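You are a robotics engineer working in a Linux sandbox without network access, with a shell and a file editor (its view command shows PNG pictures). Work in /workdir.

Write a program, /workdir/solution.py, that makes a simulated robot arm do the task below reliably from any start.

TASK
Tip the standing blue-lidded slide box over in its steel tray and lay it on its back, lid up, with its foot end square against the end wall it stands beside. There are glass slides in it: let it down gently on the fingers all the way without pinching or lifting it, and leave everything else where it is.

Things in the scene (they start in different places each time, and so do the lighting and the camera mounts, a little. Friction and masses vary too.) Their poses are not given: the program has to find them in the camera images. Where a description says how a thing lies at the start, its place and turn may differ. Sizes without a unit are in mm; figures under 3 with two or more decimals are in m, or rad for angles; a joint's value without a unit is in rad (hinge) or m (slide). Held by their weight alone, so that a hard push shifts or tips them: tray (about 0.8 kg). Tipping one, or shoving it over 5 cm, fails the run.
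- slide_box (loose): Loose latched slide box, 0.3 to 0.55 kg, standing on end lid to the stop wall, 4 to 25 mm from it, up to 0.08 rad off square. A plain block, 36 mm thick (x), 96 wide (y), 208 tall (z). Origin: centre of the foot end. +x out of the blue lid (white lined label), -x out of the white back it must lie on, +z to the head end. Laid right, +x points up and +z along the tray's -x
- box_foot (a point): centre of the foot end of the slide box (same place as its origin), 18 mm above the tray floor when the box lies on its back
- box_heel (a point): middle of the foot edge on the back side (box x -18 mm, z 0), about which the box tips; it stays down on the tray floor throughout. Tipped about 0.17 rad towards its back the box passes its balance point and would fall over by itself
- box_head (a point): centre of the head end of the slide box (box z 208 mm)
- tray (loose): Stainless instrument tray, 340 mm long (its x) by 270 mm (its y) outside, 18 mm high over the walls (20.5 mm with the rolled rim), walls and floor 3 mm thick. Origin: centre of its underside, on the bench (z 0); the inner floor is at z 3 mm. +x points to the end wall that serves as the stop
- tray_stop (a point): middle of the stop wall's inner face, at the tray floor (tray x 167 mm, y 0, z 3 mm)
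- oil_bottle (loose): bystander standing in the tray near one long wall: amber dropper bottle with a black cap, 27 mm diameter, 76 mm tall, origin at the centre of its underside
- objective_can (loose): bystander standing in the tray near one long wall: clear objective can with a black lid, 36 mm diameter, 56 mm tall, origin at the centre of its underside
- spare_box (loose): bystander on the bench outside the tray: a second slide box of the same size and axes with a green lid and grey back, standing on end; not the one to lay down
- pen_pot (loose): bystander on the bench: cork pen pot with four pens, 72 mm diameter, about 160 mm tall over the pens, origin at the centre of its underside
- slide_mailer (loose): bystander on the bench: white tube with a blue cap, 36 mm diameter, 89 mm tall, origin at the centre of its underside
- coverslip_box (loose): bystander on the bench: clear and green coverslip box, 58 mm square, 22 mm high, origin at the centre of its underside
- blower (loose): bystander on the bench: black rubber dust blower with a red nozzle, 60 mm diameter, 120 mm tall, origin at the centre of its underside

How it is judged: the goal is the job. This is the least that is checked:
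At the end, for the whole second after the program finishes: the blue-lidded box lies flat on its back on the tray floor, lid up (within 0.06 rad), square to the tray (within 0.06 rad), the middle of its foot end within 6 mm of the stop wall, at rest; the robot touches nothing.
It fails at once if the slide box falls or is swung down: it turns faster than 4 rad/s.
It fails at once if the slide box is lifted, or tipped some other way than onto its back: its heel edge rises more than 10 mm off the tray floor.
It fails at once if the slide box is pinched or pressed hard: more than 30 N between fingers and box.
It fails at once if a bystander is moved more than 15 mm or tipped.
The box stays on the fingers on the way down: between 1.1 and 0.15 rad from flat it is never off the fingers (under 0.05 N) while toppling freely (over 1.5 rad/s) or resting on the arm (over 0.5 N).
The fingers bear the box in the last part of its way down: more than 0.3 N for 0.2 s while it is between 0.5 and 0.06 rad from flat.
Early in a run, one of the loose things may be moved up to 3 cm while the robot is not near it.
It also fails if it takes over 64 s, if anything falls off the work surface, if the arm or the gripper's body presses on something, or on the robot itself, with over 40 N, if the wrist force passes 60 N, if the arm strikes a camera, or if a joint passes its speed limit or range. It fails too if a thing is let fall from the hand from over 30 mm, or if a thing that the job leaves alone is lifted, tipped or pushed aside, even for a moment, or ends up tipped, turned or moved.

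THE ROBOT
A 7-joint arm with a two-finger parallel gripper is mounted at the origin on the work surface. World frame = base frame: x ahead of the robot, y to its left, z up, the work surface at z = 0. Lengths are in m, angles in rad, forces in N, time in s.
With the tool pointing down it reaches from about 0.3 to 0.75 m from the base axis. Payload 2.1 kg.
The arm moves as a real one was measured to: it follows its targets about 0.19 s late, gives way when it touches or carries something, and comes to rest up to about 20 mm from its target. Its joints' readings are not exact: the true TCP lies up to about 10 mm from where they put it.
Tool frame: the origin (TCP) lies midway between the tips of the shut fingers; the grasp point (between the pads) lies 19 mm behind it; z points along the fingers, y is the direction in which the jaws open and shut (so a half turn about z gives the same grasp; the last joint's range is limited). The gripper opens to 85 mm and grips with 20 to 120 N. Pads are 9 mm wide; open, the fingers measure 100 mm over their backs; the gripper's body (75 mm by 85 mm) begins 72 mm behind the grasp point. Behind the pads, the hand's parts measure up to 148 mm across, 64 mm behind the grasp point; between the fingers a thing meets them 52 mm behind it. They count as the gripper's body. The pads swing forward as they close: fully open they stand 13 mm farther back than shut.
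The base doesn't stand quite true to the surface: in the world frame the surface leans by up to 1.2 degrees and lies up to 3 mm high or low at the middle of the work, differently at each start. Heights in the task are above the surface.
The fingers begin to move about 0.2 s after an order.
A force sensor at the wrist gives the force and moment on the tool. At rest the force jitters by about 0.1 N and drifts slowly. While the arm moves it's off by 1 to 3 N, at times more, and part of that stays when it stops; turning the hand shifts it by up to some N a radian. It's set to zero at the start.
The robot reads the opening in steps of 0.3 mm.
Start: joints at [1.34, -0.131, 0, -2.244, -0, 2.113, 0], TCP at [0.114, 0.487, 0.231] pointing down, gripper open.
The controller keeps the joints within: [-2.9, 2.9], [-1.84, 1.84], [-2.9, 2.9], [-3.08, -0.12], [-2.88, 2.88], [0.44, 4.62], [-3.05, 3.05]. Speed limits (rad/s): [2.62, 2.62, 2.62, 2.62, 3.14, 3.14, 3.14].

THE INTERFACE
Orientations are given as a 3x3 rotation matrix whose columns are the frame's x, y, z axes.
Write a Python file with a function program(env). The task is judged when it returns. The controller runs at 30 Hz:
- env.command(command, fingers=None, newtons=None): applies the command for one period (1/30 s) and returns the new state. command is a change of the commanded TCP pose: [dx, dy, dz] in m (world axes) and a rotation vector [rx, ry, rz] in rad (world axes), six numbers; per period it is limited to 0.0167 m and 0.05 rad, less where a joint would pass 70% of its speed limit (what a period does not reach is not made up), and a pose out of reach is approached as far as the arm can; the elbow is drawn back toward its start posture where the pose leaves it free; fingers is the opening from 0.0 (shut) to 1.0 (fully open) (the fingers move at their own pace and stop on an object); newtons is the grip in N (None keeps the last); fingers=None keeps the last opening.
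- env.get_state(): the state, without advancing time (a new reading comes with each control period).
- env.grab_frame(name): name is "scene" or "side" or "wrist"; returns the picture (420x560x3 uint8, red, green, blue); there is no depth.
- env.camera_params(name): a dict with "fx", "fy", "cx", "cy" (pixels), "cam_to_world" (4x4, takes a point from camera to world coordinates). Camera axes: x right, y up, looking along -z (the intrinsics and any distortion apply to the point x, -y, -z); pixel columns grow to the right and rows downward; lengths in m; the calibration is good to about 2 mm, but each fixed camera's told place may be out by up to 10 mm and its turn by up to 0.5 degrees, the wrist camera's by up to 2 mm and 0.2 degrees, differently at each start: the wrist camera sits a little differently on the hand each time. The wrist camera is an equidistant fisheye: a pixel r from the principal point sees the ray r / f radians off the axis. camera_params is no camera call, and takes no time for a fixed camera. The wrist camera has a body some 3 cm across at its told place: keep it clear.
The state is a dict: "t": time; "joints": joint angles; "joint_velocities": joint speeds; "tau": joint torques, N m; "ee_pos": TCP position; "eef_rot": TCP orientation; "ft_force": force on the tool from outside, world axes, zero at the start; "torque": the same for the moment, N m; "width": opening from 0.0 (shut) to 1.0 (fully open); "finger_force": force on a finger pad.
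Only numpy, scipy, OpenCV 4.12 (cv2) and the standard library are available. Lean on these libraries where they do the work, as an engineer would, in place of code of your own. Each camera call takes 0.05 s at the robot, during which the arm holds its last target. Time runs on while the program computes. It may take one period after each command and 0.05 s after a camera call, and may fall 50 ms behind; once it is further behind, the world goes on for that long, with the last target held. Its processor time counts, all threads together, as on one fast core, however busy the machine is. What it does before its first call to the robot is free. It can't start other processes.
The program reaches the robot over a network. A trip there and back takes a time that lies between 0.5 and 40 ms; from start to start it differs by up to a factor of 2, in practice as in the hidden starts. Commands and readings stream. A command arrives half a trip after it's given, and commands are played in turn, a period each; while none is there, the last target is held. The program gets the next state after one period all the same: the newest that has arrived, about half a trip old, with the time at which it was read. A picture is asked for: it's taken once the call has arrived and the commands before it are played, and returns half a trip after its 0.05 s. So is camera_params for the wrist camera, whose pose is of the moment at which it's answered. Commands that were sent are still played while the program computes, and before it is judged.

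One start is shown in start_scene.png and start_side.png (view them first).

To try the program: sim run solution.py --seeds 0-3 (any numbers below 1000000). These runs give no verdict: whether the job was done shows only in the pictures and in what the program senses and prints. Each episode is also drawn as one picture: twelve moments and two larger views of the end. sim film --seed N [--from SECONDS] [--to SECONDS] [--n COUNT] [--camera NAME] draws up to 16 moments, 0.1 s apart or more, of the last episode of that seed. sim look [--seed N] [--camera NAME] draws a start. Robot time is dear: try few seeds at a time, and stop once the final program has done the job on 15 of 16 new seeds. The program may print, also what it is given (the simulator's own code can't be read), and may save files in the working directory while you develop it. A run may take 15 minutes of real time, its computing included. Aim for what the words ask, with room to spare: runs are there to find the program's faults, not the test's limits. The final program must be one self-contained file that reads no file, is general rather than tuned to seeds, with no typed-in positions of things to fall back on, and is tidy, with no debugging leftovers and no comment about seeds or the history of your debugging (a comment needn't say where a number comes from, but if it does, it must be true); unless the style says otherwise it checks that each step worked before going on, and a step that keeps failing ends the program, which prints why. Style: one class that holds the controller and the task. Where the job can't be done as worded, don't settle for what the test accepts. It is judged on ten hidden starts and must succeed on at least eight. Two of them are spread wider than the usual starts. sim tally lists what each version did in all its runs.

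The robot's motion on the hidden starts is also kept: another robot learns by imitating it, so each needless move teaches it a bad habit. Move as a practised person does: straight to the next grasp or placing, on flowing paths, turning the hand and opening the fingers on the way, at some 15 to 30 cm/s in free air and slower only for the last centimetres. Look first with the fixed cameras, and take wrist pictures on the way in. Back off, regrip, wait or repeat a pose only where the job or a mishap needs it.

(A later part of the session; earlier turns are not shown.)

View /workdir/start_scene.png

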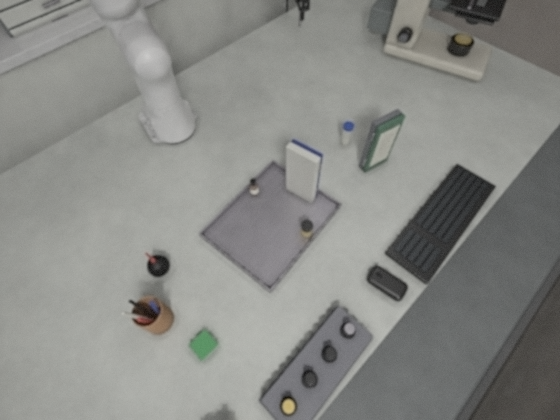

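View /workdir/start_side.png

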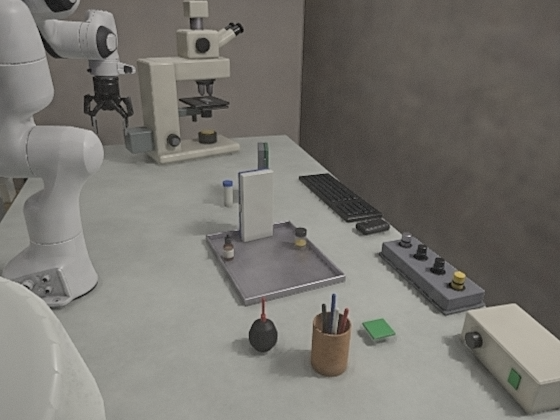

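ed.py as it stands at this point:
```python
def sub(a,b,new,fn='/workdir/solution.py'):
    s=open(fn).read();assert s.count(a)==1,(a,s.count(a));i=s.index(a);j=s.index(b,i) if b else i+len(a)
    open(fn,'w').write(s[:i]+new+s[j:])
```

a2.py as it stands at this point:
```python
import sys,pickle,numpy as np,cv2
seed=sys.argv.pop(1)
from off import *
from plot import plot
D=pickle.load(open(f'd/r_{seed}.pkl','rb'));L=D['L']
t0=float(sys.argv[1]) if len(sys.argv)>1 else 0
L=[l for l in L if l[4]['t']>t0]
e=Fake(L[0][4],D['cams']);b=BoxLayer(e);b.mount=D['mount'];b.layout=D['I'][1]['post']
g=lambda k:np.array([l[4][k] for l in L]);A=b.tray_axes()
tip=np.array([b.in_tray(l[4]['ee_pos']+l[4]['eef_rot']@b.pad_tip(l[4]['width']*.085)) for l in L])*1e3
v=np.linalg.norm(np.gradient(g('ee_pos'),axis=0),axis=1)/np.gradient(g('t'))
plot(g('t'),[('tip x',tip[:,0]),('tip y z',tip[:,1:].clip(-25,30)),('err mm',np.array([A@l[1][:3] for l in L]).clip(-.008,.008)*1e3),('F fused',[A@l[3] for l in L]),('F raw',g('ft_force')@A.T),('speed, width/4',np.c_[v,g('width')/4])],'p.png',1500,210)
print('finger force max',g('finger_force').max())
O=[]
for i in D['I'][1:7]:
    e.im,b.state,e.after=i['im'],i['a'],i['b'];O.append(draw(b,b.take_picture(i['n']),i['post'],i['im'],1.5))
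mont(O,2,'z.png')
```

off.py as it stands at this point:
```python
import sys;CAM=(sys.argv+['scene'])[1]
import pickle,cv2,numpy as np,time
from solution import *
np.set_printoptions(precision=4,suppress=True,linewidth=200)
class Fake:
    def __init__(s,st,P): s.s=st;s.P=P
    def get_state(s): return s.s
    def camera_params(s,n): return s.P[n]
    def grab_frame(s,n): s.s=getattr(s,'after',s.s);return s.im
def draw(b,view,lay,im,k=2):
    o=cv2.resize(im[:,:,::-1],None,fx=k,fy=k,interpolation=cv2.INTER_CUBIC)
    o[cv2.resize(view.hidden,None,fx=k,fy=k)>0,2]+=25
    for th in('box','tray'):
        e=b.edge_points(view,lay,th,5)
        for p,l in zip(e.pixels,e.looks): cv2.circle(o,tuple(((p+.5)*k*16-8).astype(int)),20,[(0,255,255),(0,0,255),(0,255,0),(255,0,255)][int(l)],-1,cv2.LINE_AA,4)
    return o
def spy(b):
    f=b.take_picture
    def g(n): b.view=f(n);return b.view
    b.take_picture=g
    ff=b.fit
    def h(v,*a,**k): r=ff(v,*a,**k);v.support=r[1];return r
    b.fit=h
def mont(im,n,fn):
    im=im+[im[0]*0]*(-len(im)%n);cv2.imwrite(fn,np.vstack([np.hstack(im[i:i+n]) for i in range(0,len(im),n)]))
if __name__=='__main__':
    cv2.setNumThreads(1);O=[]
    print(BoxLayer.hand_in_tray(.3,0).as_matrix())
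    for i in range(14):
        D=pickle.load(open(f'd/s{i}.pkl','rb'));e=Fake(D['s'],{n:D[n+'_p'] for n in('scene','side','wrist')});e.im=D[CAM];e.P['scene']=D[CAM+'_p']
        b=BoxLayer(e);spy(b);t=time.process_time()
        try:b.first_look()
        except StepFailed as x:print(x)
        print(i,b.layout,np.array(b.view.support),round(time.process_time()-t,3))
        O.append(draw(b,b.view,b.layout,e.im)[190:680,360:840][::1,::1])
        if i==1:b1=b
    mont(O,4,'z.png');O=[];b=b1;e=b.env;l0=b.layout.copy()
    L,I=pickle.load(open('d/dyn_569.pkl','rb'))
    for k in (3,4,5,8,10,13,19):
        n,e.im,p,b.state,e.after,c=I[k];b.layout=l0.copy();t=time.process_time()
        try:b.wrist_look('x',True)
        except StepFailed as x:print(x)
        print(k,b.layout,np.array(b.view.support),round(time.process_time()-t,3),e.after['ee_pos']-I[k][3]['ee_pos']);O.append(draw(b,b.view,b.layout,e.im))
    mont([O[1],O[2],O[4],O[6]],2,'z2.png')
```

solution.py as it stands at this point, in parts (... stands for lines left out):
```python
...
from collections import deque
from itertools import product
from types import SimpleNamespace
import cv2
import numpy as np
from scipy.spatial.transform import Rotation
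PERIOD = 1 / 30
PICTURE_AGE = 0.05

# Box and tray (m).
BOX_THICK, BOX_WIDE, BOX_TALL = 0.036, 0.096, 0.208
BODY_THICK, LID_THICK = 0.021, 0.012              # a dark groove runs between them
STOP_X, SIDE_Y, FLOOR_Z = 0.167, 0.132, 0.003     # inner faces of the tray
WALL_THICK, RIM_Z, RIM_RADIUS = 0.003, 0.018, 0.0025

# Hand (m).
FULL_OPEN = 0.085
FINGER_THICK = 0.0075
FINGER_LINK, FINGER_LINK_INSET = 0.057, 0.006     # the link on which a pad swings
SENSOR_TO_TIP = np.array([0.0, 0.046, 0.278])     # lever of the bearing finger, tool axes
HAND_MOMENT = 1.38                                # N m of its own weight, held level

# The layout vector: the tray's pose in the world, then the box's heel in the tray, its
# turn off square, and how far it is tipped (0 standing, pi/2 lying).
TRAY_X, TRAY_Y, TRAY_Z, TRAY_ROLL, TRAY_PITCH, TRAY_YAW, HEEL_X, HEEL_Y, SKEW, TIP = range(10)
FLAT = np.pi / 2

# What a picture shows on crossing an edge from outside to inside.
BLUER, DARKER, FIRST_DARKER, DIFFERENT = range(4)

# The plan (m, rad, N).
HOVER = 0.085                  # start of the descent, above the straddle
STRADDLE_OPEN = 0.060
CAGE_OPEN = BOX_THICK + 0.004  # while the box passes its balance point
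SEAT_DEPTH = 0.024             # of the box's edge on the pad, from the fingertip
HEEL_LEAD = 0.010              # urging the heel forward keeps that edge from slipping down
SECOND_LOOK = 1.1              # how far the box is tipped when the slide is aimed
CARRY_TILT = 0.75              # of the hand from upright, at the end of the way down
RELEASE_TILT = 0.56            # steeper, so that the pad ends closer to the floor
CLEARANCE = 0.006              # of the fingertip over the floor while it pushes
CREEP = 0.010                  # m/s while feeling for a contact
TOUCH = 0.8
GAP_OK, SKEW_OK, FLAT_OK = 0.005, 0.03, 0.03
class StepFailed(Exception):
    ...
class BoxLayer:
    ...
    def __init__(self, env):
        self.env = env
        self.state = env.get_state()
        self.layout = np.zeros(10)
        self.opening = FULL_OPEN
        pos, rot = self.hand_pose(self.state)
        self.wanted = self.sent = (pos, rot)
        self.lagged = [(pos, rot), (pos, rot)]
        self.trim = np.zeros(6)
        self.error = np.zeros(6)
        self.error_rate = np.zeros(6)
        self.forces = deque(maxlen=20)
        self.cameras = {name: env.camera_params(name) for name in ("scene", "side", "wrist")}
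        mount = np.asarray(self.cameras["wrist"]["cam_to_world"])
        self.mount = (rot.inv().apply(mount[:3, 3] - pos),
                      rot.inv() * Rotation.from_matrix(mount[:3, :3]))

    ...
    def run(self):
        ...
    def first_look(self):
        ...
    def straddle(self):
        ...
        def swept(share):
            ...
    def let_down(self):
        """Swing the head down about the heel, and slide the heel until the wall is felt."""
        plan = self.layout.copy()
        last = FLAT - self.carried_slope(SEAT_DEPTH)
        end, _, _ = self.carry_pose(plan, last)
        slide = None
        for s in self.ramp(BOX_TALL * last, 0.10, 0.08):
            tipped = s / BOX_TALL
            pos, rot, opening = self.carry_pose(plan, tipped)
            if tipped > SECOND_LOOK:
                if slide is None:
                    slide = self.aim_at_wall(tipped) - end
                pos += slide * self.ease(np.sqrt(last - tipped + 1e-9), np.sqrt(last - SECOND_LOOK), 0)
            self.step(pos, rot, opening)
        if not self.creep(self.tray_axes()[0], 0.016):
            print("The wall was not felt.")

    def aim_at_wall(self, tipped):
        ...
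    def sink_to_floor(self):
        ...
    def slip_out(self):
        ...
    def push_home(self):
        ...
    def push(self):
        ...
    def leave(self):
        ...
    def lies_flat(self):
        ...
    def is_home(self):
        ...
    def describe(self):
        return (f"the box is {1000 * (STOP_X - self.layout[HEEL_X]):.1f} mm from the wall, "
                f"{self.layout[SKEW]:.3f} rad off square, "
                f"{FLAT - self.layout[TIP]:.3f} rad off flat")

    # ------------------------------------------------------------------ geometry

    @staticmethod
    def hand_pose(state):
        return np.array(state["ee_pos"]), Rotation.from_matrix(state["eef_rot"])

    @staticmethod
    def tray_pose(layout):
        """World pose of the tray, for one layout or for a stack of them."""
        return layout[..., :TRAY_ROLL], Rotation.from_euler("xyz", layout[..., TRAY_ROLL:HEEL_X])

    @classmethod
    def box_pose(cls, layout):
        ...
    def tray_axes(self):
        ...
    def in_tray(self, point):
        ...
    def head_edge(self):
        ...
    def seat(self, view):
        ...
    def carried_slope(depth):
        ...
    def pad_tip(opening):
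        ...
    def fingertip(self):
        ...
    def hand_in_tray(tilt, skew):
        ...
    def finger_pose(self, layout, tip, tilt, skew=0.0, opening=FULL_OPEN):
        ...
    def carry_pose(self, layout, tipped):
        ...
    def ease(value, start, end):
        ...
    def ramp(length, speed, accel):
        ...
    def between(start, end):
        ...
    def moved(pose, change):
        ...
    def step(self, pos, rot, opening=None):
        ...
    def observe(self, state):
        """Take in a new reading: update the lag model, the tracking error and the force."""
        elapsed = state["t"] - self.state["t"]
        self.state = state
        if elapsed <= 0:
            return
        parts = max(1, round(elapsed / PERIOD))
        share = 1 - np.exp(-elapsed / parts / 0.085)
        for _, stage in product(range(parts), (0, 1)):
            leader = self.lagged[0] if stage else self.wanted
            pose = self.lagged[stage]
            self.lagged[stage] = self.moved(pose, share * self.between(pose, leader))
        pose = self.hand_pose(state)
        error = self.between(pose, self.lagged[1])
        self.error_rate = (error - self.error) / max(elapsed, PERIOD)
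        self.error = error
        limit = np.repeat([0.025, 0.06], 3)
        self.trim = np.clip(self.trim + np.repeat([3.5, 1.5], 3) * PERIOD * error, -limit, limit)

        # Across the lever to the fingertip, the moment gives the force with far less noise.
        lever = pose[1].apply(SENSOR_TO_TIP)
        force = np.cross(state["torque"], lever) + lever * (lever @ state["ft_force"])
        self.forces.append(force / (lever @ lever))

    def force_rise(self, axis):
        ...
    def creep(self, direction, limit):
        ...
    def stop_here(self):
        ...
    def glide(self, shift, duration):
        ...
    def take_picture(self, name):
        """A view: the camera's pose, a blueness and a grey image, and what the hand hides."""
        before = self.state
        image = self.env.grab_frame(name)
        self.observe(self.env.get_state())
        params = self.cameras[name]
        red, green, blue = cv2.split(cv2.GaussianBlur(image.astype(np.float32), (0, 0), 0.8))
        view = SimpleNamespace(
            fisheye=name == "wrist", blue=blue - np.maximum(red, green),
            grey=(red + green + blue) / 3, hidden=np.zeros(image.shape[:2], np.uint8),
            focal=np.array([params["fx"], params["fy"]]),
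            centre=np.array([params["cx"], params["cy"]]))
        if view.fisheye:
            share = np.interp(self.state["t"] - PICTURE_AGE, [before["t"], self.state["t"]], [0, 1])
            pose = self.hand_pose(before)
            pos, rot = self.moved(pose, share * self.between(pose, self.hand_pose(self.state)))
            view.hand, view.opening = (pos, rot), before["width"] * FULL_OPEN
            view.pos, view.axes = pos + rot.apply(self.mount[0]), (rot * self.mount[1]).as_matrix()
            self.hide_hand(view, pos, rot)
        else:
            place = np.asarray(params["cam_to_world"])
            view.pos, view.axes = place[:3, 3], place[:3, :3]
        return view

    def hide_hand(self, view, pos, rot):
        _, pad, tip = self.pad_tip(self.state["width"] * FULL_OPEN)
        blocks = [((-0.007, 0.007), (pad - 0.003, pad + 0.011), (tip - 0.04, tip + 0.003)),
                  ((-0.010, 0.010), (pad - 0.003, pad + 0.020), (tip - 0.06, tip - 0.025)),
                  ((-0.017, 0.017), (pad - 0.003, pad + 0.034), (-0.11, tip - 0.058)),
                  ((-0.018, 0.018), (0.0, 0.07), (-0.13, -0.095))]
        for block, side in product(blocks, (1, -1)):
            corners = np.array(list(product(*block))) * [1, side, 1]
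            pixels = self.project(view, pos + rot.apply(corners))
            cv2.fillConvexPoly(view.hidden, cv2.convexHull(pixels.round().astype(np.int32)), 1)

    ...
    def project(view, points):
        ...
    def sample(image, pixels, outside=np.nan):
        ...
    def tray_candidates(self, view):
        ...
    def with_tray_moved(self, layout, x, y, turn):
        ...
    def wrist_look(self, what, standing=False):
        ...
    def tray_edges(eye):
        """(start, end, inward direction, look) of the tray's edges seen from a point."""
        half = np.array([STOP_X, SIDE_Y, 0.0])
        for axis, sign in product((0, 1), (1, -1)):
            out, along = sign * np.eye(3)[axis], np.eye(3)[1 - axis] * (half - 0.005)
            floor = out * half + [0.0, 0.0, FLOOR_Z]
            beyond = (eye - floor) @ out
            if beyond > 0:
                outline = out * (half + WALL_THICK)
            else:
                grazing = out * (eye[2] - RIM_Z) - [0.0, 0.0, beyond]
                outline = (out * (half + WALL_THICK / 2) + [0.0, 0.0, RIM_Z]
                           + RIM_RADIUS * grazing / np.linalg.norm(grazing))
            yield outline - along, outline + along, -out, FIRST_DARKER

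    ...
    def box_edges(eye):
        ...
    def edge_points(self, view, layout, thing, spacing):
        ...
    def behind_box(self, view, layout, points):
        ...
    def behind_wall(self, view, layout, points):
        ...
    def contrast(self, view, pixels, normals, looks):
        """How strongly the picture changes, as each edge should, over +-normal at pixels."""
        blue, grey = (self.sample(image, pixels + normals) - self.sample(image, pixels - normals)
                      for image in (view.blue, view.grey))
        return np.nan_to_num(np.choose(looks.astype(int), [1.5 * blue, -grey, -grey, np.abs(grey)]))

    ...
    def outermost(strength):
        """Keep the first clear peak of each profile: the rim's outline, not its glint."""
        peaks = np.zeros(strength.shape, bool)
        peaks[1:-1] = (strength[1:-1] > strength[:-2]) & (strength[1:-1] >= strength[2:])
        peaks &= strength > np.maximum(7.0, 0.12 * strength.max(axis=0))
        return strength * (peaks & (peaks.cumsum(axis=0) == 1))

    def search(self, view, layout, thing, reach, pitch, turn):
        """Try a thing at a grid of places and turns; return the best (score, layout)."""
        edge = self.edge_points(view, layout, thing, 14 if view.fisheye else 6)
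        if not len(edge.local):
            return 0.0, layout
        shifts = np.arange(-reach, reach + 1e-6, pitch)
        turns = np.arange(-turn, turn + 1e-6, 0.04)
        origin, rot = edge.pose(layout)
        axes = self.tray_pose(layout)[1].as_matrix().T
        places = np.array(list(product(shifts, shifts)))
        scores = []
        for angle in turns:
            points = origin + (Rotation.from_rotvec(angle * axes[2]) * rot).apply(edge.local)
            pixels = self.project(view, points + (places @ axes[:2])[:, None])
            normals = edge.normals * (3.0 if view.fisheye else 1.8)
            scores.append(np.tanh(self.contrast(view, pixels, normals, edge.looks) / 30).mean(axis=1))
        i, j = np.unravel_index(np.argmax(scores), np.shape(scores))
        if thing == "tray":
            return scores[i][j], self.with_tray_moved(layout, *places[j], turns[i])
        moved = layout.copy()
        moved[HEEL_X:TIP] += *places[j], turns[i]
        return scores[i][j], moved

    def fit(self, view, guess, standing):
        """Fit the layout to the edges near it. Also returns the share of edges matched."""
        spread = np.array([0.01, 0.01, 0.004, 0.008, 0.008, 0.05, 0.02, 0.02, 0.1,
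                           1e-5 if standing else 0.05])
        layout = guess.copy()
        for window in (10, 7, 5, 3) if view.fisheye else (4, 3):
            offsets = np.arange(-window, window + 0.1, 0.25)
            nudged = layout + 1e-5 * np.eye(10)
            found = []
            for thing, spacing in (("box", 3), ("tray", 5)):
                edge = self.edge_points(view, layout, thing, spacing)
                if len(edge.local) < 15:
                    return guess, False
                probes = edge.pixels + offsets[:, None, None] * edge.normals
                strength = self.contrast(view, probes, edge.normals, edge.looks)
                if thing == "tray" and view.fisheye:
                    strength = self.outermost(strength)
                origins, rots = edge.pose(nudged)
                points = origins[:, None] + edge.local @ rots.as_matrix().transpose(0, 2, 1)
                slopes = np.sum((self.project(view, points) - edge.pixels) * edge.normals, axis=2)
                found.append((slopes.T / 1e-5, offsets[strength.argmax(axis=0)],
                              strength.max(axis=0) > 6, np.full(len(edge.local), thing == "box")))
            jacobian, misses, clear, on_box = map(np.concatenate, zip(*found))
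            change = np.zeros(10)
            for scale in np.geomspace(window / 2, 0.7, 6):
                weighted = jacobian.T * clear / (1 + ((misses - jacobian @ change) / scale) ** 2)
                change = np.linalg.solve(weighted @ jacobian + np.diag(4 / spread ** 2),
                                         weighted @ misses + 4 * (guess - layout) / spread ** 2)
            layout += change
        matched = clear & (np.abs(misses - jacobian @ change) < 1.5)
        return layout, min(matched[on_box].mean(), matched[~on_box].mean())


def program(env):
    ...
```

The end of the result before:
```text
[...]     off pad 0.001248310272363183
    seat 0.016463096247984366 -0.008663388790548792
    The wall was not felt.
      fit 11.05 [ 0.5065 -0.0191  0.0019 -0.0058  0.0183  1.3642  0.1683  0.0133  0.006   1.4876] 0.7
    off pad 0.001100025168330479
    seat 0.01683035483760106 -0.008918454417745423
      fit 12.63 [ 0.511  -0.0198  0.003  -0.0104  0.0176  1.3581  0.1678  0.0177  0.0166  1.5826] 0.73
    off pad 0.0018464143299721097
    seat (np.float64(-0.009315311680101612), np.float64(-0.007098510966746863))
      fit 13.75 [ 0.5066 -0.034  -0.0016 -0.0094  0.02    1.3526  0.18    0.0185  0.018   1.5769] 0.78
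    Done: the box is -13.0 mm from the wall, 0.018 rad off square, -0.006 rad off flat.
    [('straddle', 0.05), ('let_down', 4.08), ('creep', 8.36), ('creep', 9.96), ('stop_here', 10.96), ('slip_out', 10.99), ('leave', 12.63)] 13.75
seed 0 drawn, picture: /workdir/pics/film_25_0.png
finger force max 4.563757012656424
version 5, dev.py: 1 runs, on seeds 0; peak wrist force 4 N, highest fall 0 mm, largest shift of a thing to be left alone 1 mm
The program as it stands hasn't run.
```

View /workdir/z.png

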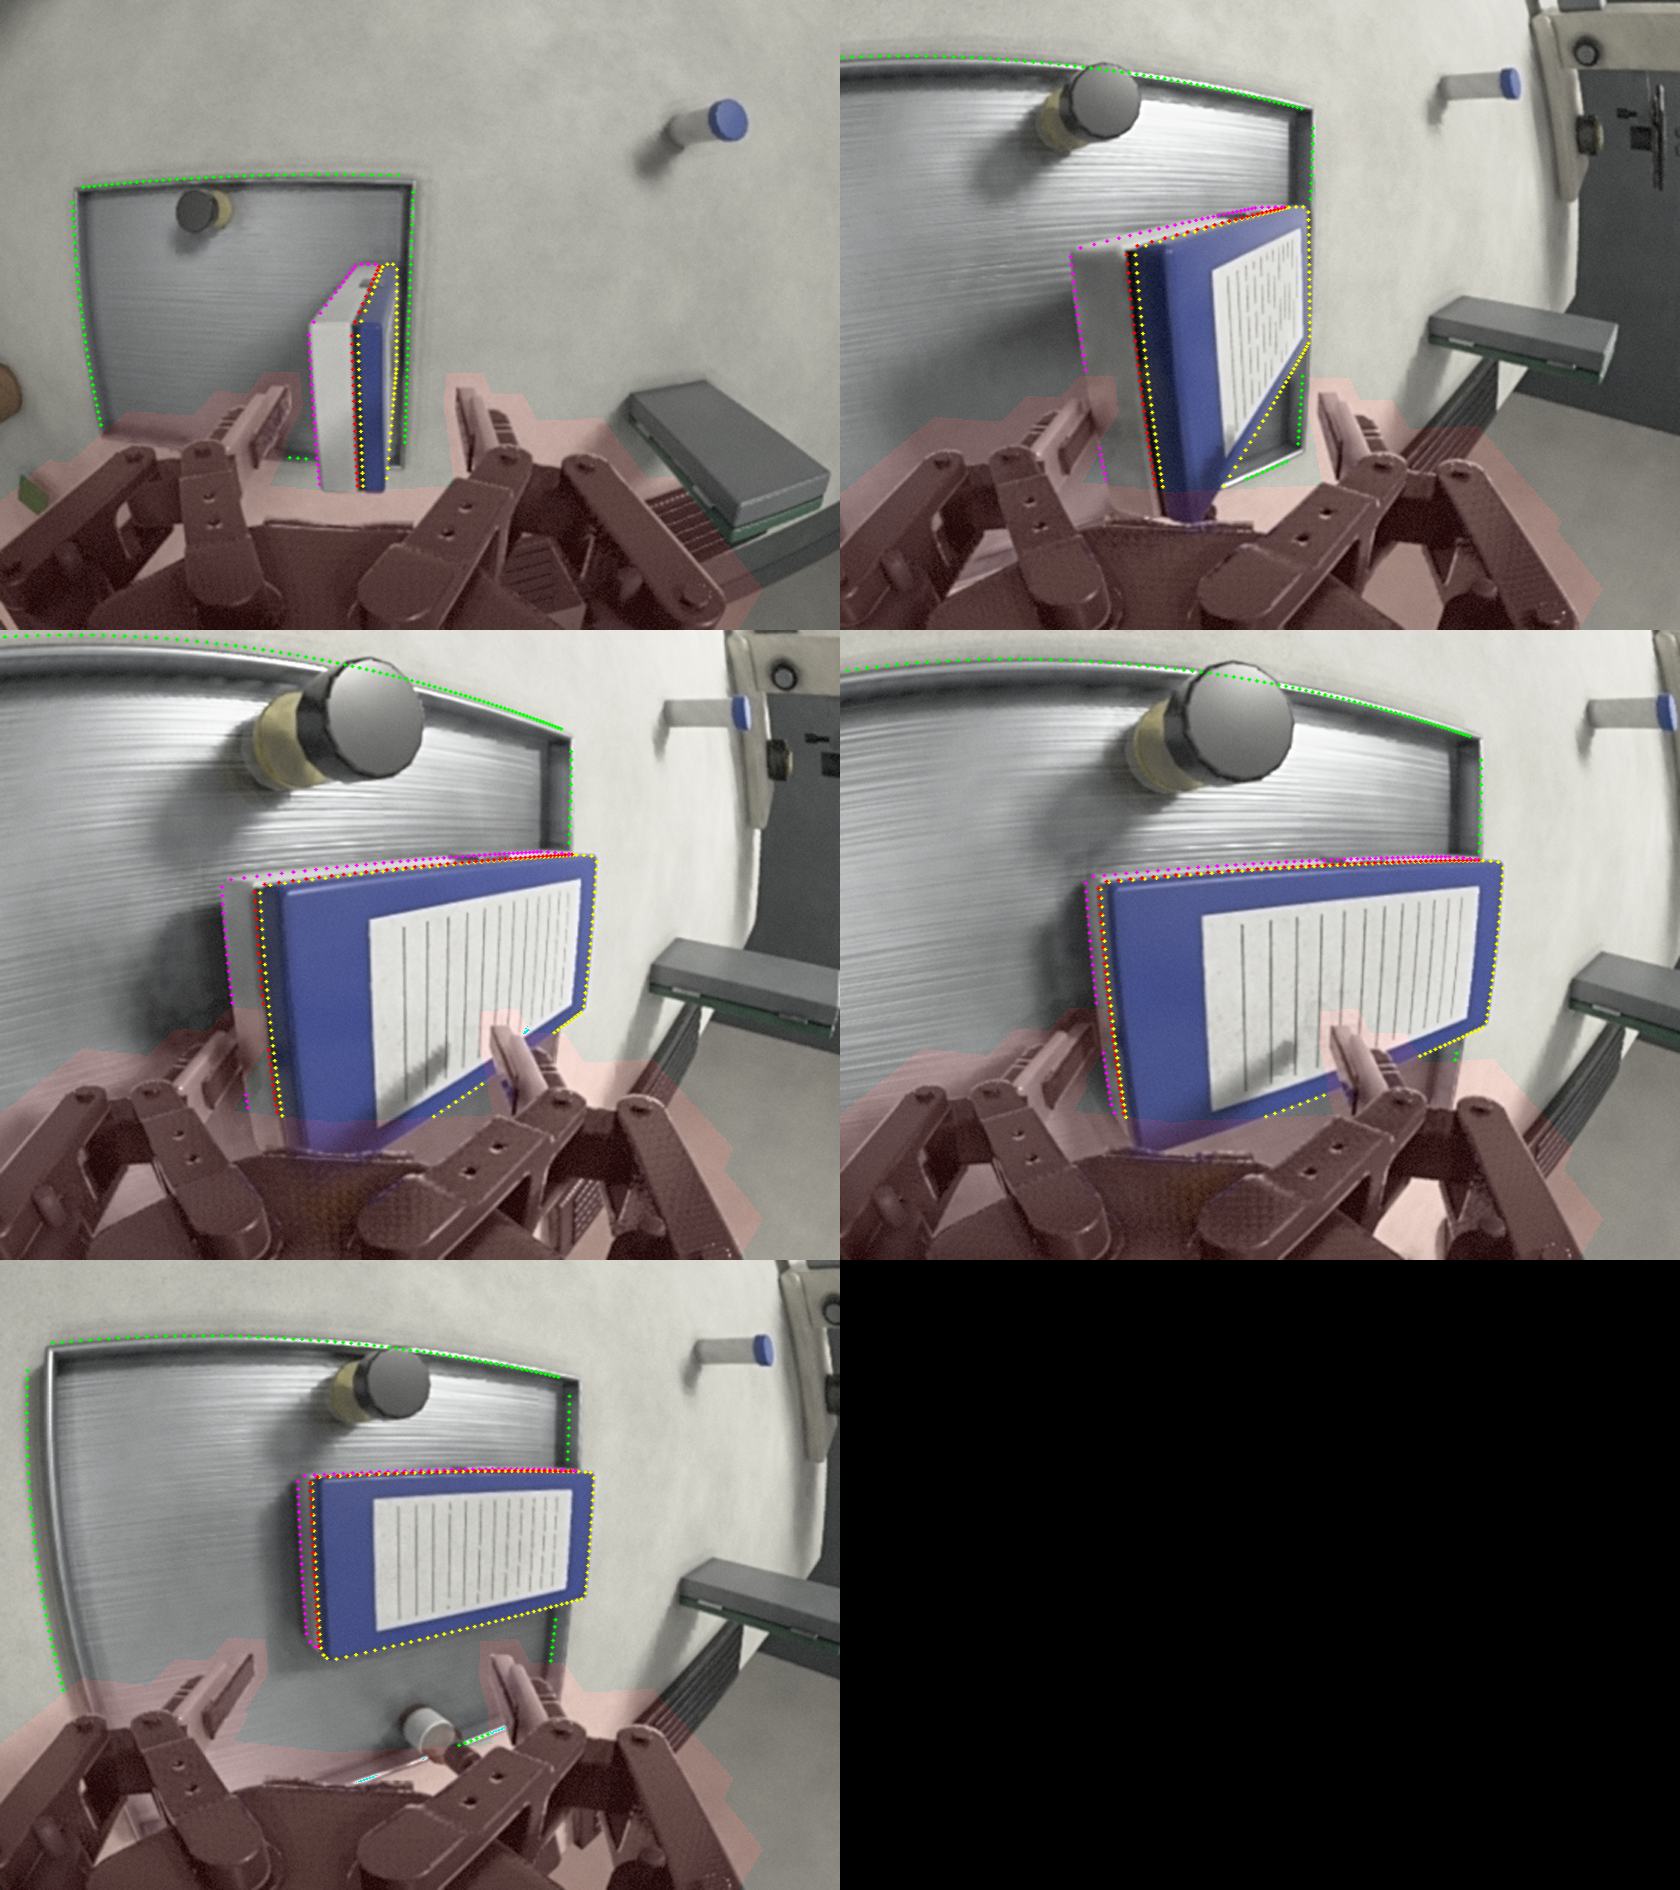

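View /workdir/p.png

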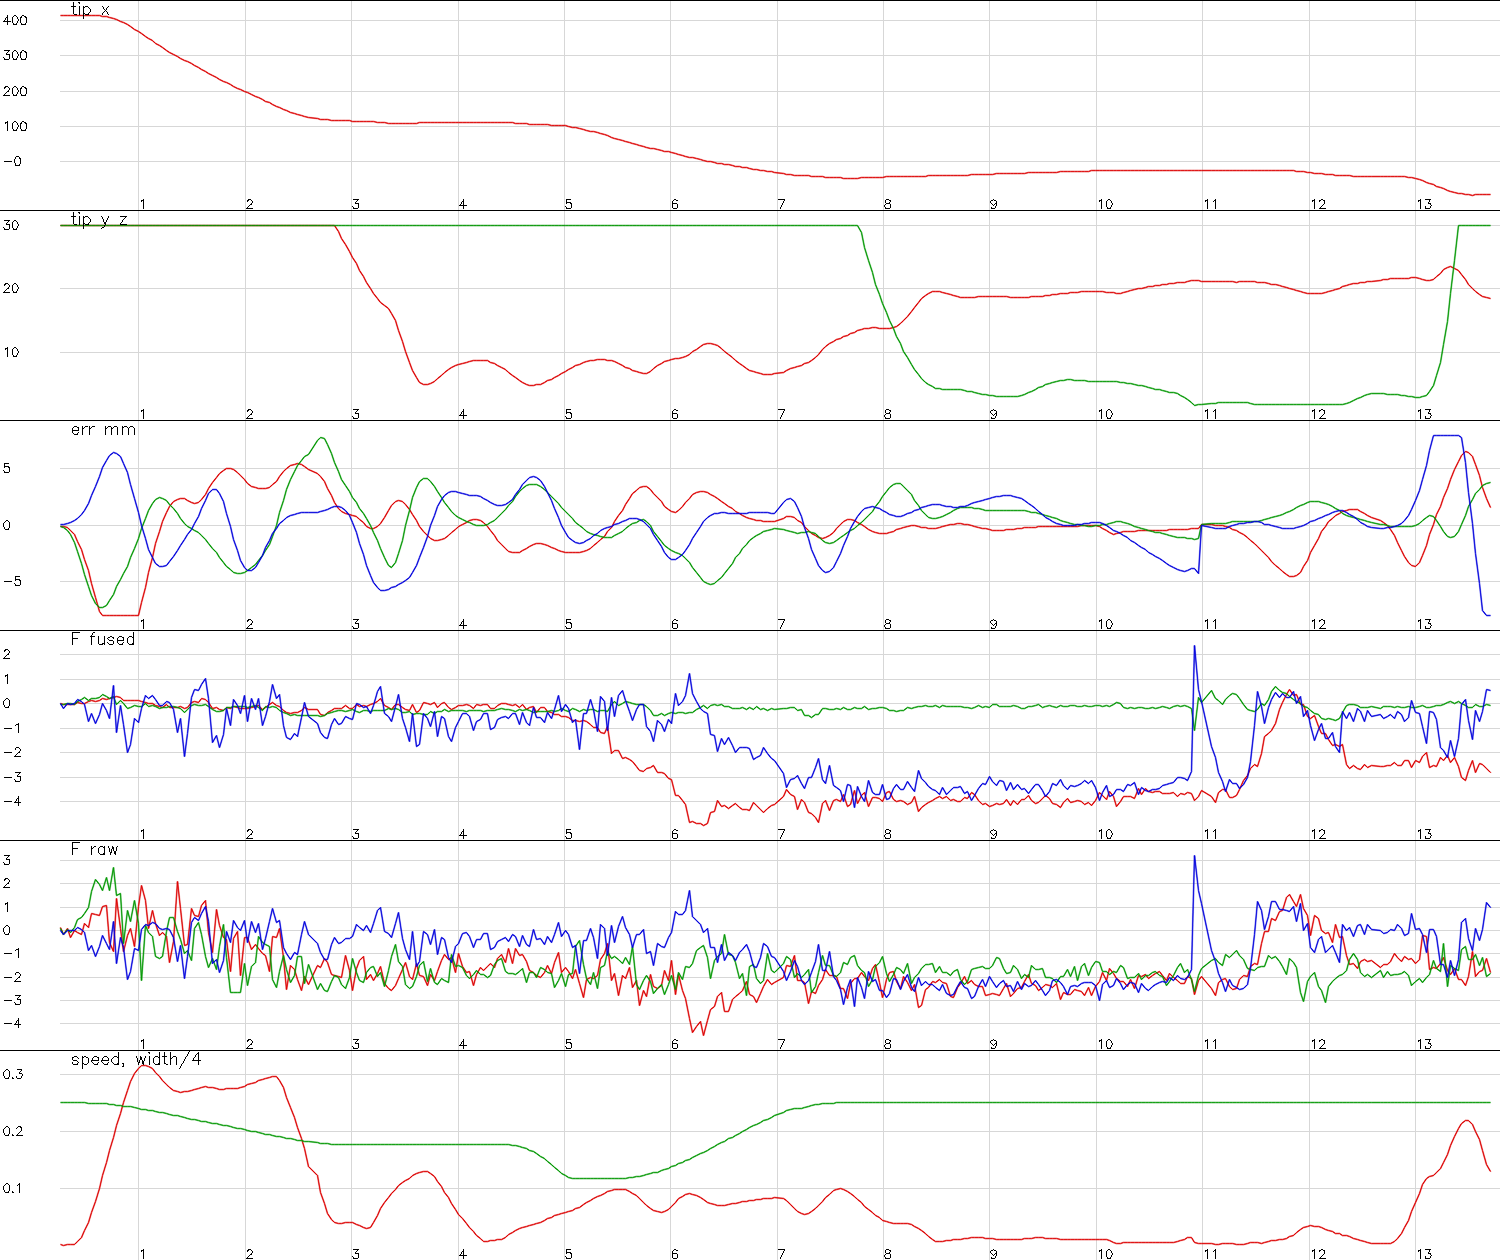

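```bash
cd /workdir; python3 - <<'E'
from ed import sub
sub('''    @staticmethod
    def outermost''','    def search(','')
sub('''                if thing == "tray" and view.fisheye:
                    strength = self.outermost(strength)
''',None,'')
sub('BLUER, DARKER, FIRST_DARKER, DIFFERENT = range(4)',None,'BLUER, DARKER, DIFFERENT = range(3)')
sub('[1.5 * blue, -grey, -grey, np.abs(grey)]',None,'[1.5 * blue, -grey, np.abs(grey)]')
sub('''            floor = out * half + [0.0''','    @staticmethod\n    def box_edges','''            if (eye - out * half) @ out > 0.1 * eye[2]:
                middle = out * (half + WALL_THICK)
            else:
                middle = out * (half + RIM_OUT) + [0.0, 0.0, RIM_Z]
            yield middle - along, middle + along, -out, DARKER

''')
sub('WALL_THICK, RIM_Z, RIM_RADIUS','\n','WALL_THICK = 0.003\nRIM_OUT, RIM_Z = 0.0, 0.019                    # where the bright rim turns into dark wall')
sub('''            share = np.interp(self.state["t"] - PICTURE_AGE''','            view.pos, view.axes = pos','''            pos, rot, view.opening = self.hand_at(self.state["t"] - PICTURE_AGE)
            view.hand = (pos, rot)
''')
sub('        before = self.state\n',None,'')
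sub('    def hide_hand','        blocks =','''    def hand_at(self, time):
        """Position, rotation and opening of the hand a moment ago."""
        times = [state["t"] for state in self.history]
        i = int(np.clip(np.searchsorted(times, time), 1, len(times) - 1))
        share = np.interp(time, [times[i - 1], times[i]], [0.0, 1.0])
        earlier, later = self.hand_pose(self.history[i - 1]), self.hand_pose(self.history[i])
        pos, rot = self.moved(earlier, share * self.between(earlier, later))
        return pos, rot, self.history[i - 1]["width"] * FULL_OPEN

    def hide_hand(self, view, pos, rot):
        _, pad, tip = self.pad_tip(view.opening)
''')
sub('        self.forces = deque(maxlen=20)\n',None,'        self.history = deque([self.state], maxlen=10)\n        self.forces = deque(maxlen=20)\n')
sub('        parts = max(1, round(elapsed',None,'        self.history.append(state)\n        parts = max(1, round(elapsed')
sub('''        force = np.cross(state["torque"], lever)''',None,'''        moment = state["torque"] - HAND_MOMENT * np.cross(pose[1].apply([0, 0, 1]), [0, 0, -1])
        force = np.cross(moment, lever)''')
sub('[0], 0.016)',None,'[0], 0.025)')
s=open('a2.py').read().replace("e.im,b.state,e.after=i['im'],i['a'],i['b'];","load(b,i,D);");open('a2.py','w').write(s)
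s=open('off.py').read().replace("def mont","""def load(b,i,D):
    e=b.env;e.im,b.state,e.after=i['im'],i['a'],i['b'];b.history.clear();b.history.extend([l[4] for l in D['L'] if l[4]['t']<i['a']['t']]+[i['a']])
def mont""");open('off.py','w').write(s)
E
cat > cal.py <<'E'
from off import *
import solution as S
L,I=pickle.load(open('d/dyn_569.pkl','rb'));D1=pickle.load(open('d/r_1.pkl','rb'))
D=dict(L=[(0,0,0,0,l[3]) for l in L]);b=BoxLayer(Fake(L[0][3],D1['cams']));b.mount=D1['mount'];spy(b)
def top(b): h,r=b.box_pose(b.layout);return h+r.apply([0,0,.208])
for age in(.05,.075,.1):
  S.PICTURE_AGE=age
  for k in (3,4,5,8,10)[:5 if age==.05 else 2]:
    load(b,dict(im=I[k][1],a=I[k][3],b=I[k][4]),D);b.layout=D1['I'][1]['prior'].copy();b.wrist_look('',True);print(age,k,b.layout,top(b),round(b.view.support,2))
S.PICTURE_AGE=.075
for out,z in((-.001,.018),(0,.019),(.0015,.02),(.003,.02)):
  S.RIM_OUT,S.RIM_Z=out,z;print(out,z)
  for sd in(0,1):
    D=pickle.load(open(f'd/r_{sd}.pkl','rb'));b.mount=D['mount']
    for i in D['I'][1:6 if sd==0 else 4]:
        load(b,i,D);b.layout=i['prior'].copy();b.wrist_look('',abs(i['prior'][9])<.1);print(' ',sd,b.layout,round(b.view.support,2))
E
python3 cal.py
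```

```text
0.05 3 [ 0.645   0.0627  0.007  -0.0003  0.0124  2.0033  0.1203 -0.0059 -0.0082 -0.    ] [0.5987 0.1767 0.2165] 0.76
0.05 4 [ 0.6395  0.0652  0.0076  0.001   0.0188  1.9994  0.1144 -0.0031 -0.0005 -0.    ] [0.5934 0.1742 0.2164] 0.74
0.05 5 [ 0.6387  0.0634  0.0054 -0.0005  0.0298  2.0096  0.1117 -0.0039 -0.0206 -0.    ] [0.592  0.1717 0.213 ] 0.81
0.05 8 [ 0.6379  0.0654  0.0054  0.001   0.032   2.0117  0.1109 -0.0044 -0.0201 -0.    ] [0.5918 0.1737 0.2128] 0.77
0.05 10 [ 0.638   0.0651  0.0057  0.0005  0.0318  2.0091  0.1112 -0.0043 -0.0155 -0.    ] [0.5919 0.1737 0.213 ] 0.82
0.075 3 [ 0.6394  0.07    0.0064 -0.0013  0.012   2.0248  0.12   -0.0085 -0.0117 -0.    ] [0.593  0.1838 0.216 ] 0.82
0.075 4 [ 0.6361  0.0685  0.0077  0.002   0.0188  2.0088  0.1143 -0.0032 -0.0006 -0.    ] [0.5892 0.1771 0.2165] 0.73
0.1 3 [ 0.637   0.0784  0.0057  0.0004  0.0095  2.0282  0.1205 -0.0051 -0.0012 -0.    ] [0.5876 0.1906 0.2155] 0.8
0.1 4 [ 0.6327  0.0719  0.0076  0.0023  0.0183  2.0186  0.1143 -0.0034 -0.0006 -0.    ] [0.585  0.18   0.2165] 0.72
-0.001 0.018
  0 [ 0.5201 -0.0359  0.0006 -0.0064  0.0013  1.3664  0.1379  0.0102  0.0437 -0.    ] 0.56
  0 [ 0.5077 -0.0147  0.0017 -0.0104  0.0185  1.3676  0.1288  0.0083  0.0665  1.0219] 0.76
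  0 [ 0.5077 -0.0101  0.0016 -0.0069  0.0182  1.3722  0.1594  0.0113 -0.0017  1.4872] 0.88
  0 [ 0.5096 -0.0104  0.0027 -0.0108  0.0179  1.3755  0.1592  0.0115 -0.0007  1.5828] 0.73
  0 [ 0.505  -0.0246 -0.0044 -0.0157  0.0216  1.3694  0.1709  0.012   0.0014  1.5798] 0.8
  1 [ 0.6357  0.0675  0.0049  0.0013  0.0181  2.0141  0.1128 -0.0042 -0.0129 -0.    ] 0.54
  1 [ 0.6214  0.0607 -0.008   0.0085  0.013   2.0027  0.124  -0.0081  0.037   1.5658] 0.69
  1 [ 0.6249  0.0589 -0.0065  0.0058  0.0097  2.0073  0.1237 -0.0076  0.0344  1.5732] 0.71
0 0.019
  0 [ 0.5242 -0.0227  0.0068 -0.0072  0.0099  1.3722  0.1231  0.0115  0.0343  0.    ] 0.71
  0 [ 0.5085 -0.0177  0.0019 -0.0104  0.018   1.3669  0.1314  0.0098  0.0668  1.0209] 0.76
  0 [ 0.5085 -0.013   0.0016 -0.0071  0.0182  1.3723  0.1621  0.0127 -0.0019  1.4871] 0.87
  0 [ 0.5104 -0.0129  0.0027 -0.0114  0.0176  1.3755  0.1615  0.0128 -0.0008  1.5824] 0.73
  0 [ 0.5041 -0.0364 -0.003  -0.0183  0.0257  1.3705  0.1826  0.0133 -0.0002  1.5856] 0.85
  1 [ 0.637   0.067   0.0055  0.0004  0.0197  2.0131  0.1136 -0.0031 -0.0128 -0.    ] 0.73
  1 [ 0.6224  0.0624 -0.008   0.0083  0.0127  2.0036  0.1229 -0.0067  0.0362  1.5662] 0.67
  1 [ 0.6257  0.0605 -0.0066  0.0058  0.0095  2.0064  0.1225 -0.0061  0.0354  1.5727] 0.72
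0.0015 0.02
  0 [ 0.5253 -0.0242  0.0043 -0.0072  0.0064  1.3712  0.1248  0.0124  0.0377 -0.    ] 0.71
  0 [ 0.5098 -0.0192  0.0015 -0.0113  0.0191  1.3682  0.1332  0.0112  0.0661  1.0234] 0.82
  0 [ 0.5096 -0.0173  0.0017 -0.0059  0.0181  1.3716  0.1661  0.0148 -0.0011  1.4873] 0.83
  0 [ 0.5116 -0.0166  0.0028 -0.0108  0.0174  1.3757  0.1649  0.0146 -0.0009  1.5828] 0.73
  0 [ 0.5058 -0.0356 -0.0044 -0.0133  0.0209  1.3687  0.1813  0.0152  0.002   1.5778] 0.88
  1 [ 0.6387  0.0665  0.0034  0.0029  0.0173  2.0129  0.115  -0.002  -0.0108 -0.    ] 0.77
  1 [ 0.6235  0.0646 -0.0081  0.0087  0.0115  2.0025  0.1213 -0.0046  0.0372  1.565 ] 0.83
  1 [ 0.627   0.0631 -0.0065  0.0078  0.0083  2.0065  0.1207 -0.0037  0.0351  1.5726] 0.8
0.003 0.02
  0 [ 0.5265 -0.0258  0.0023 -0.0071  0.005   1.371   0.1262  0.0137  0.0381 -0.    ] 0.72
  0 [ 0.5107 -0.0212  0.0012 -0.0104  0.0182  1.3682  0.1352  0.0125  0.067   1.0227] 0.77
  0 [ 0.5109 -0.0184  0.0017 -0.0067  0.0181  1.3723  0.167   0.016  -0.0019  1.4877] 0.87
  0 [ 0.5128 -0.0181  0.0029 -0.0113  0.0179  1.3759  0.1662  0.0161 -0.0011  1.583 ] 0.72
  0 [ 0.5073 -0.0346 -0.0051 -0.0145  0.0185  1.3684  0.1802  0.0164  0.0019  1.5748] 0.85
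  1 [ 0.6405  0.0659  0.0012  0.0041  0.014   2.0139  0.1166 -0.0008 -0.012  -0.    ] 0.76
  1 [ 0.6241  0.0665 -0.0082  0.0049  0.0139  2.0037  0.12   -0.0036  0.0358  1.5673] 0.83
  1 [ 0.6275  0.0651 -0.0065  0.0013  0.0101  2.0091  0.1192 -0.0029  0.0323  1.575 ] 0.8
```

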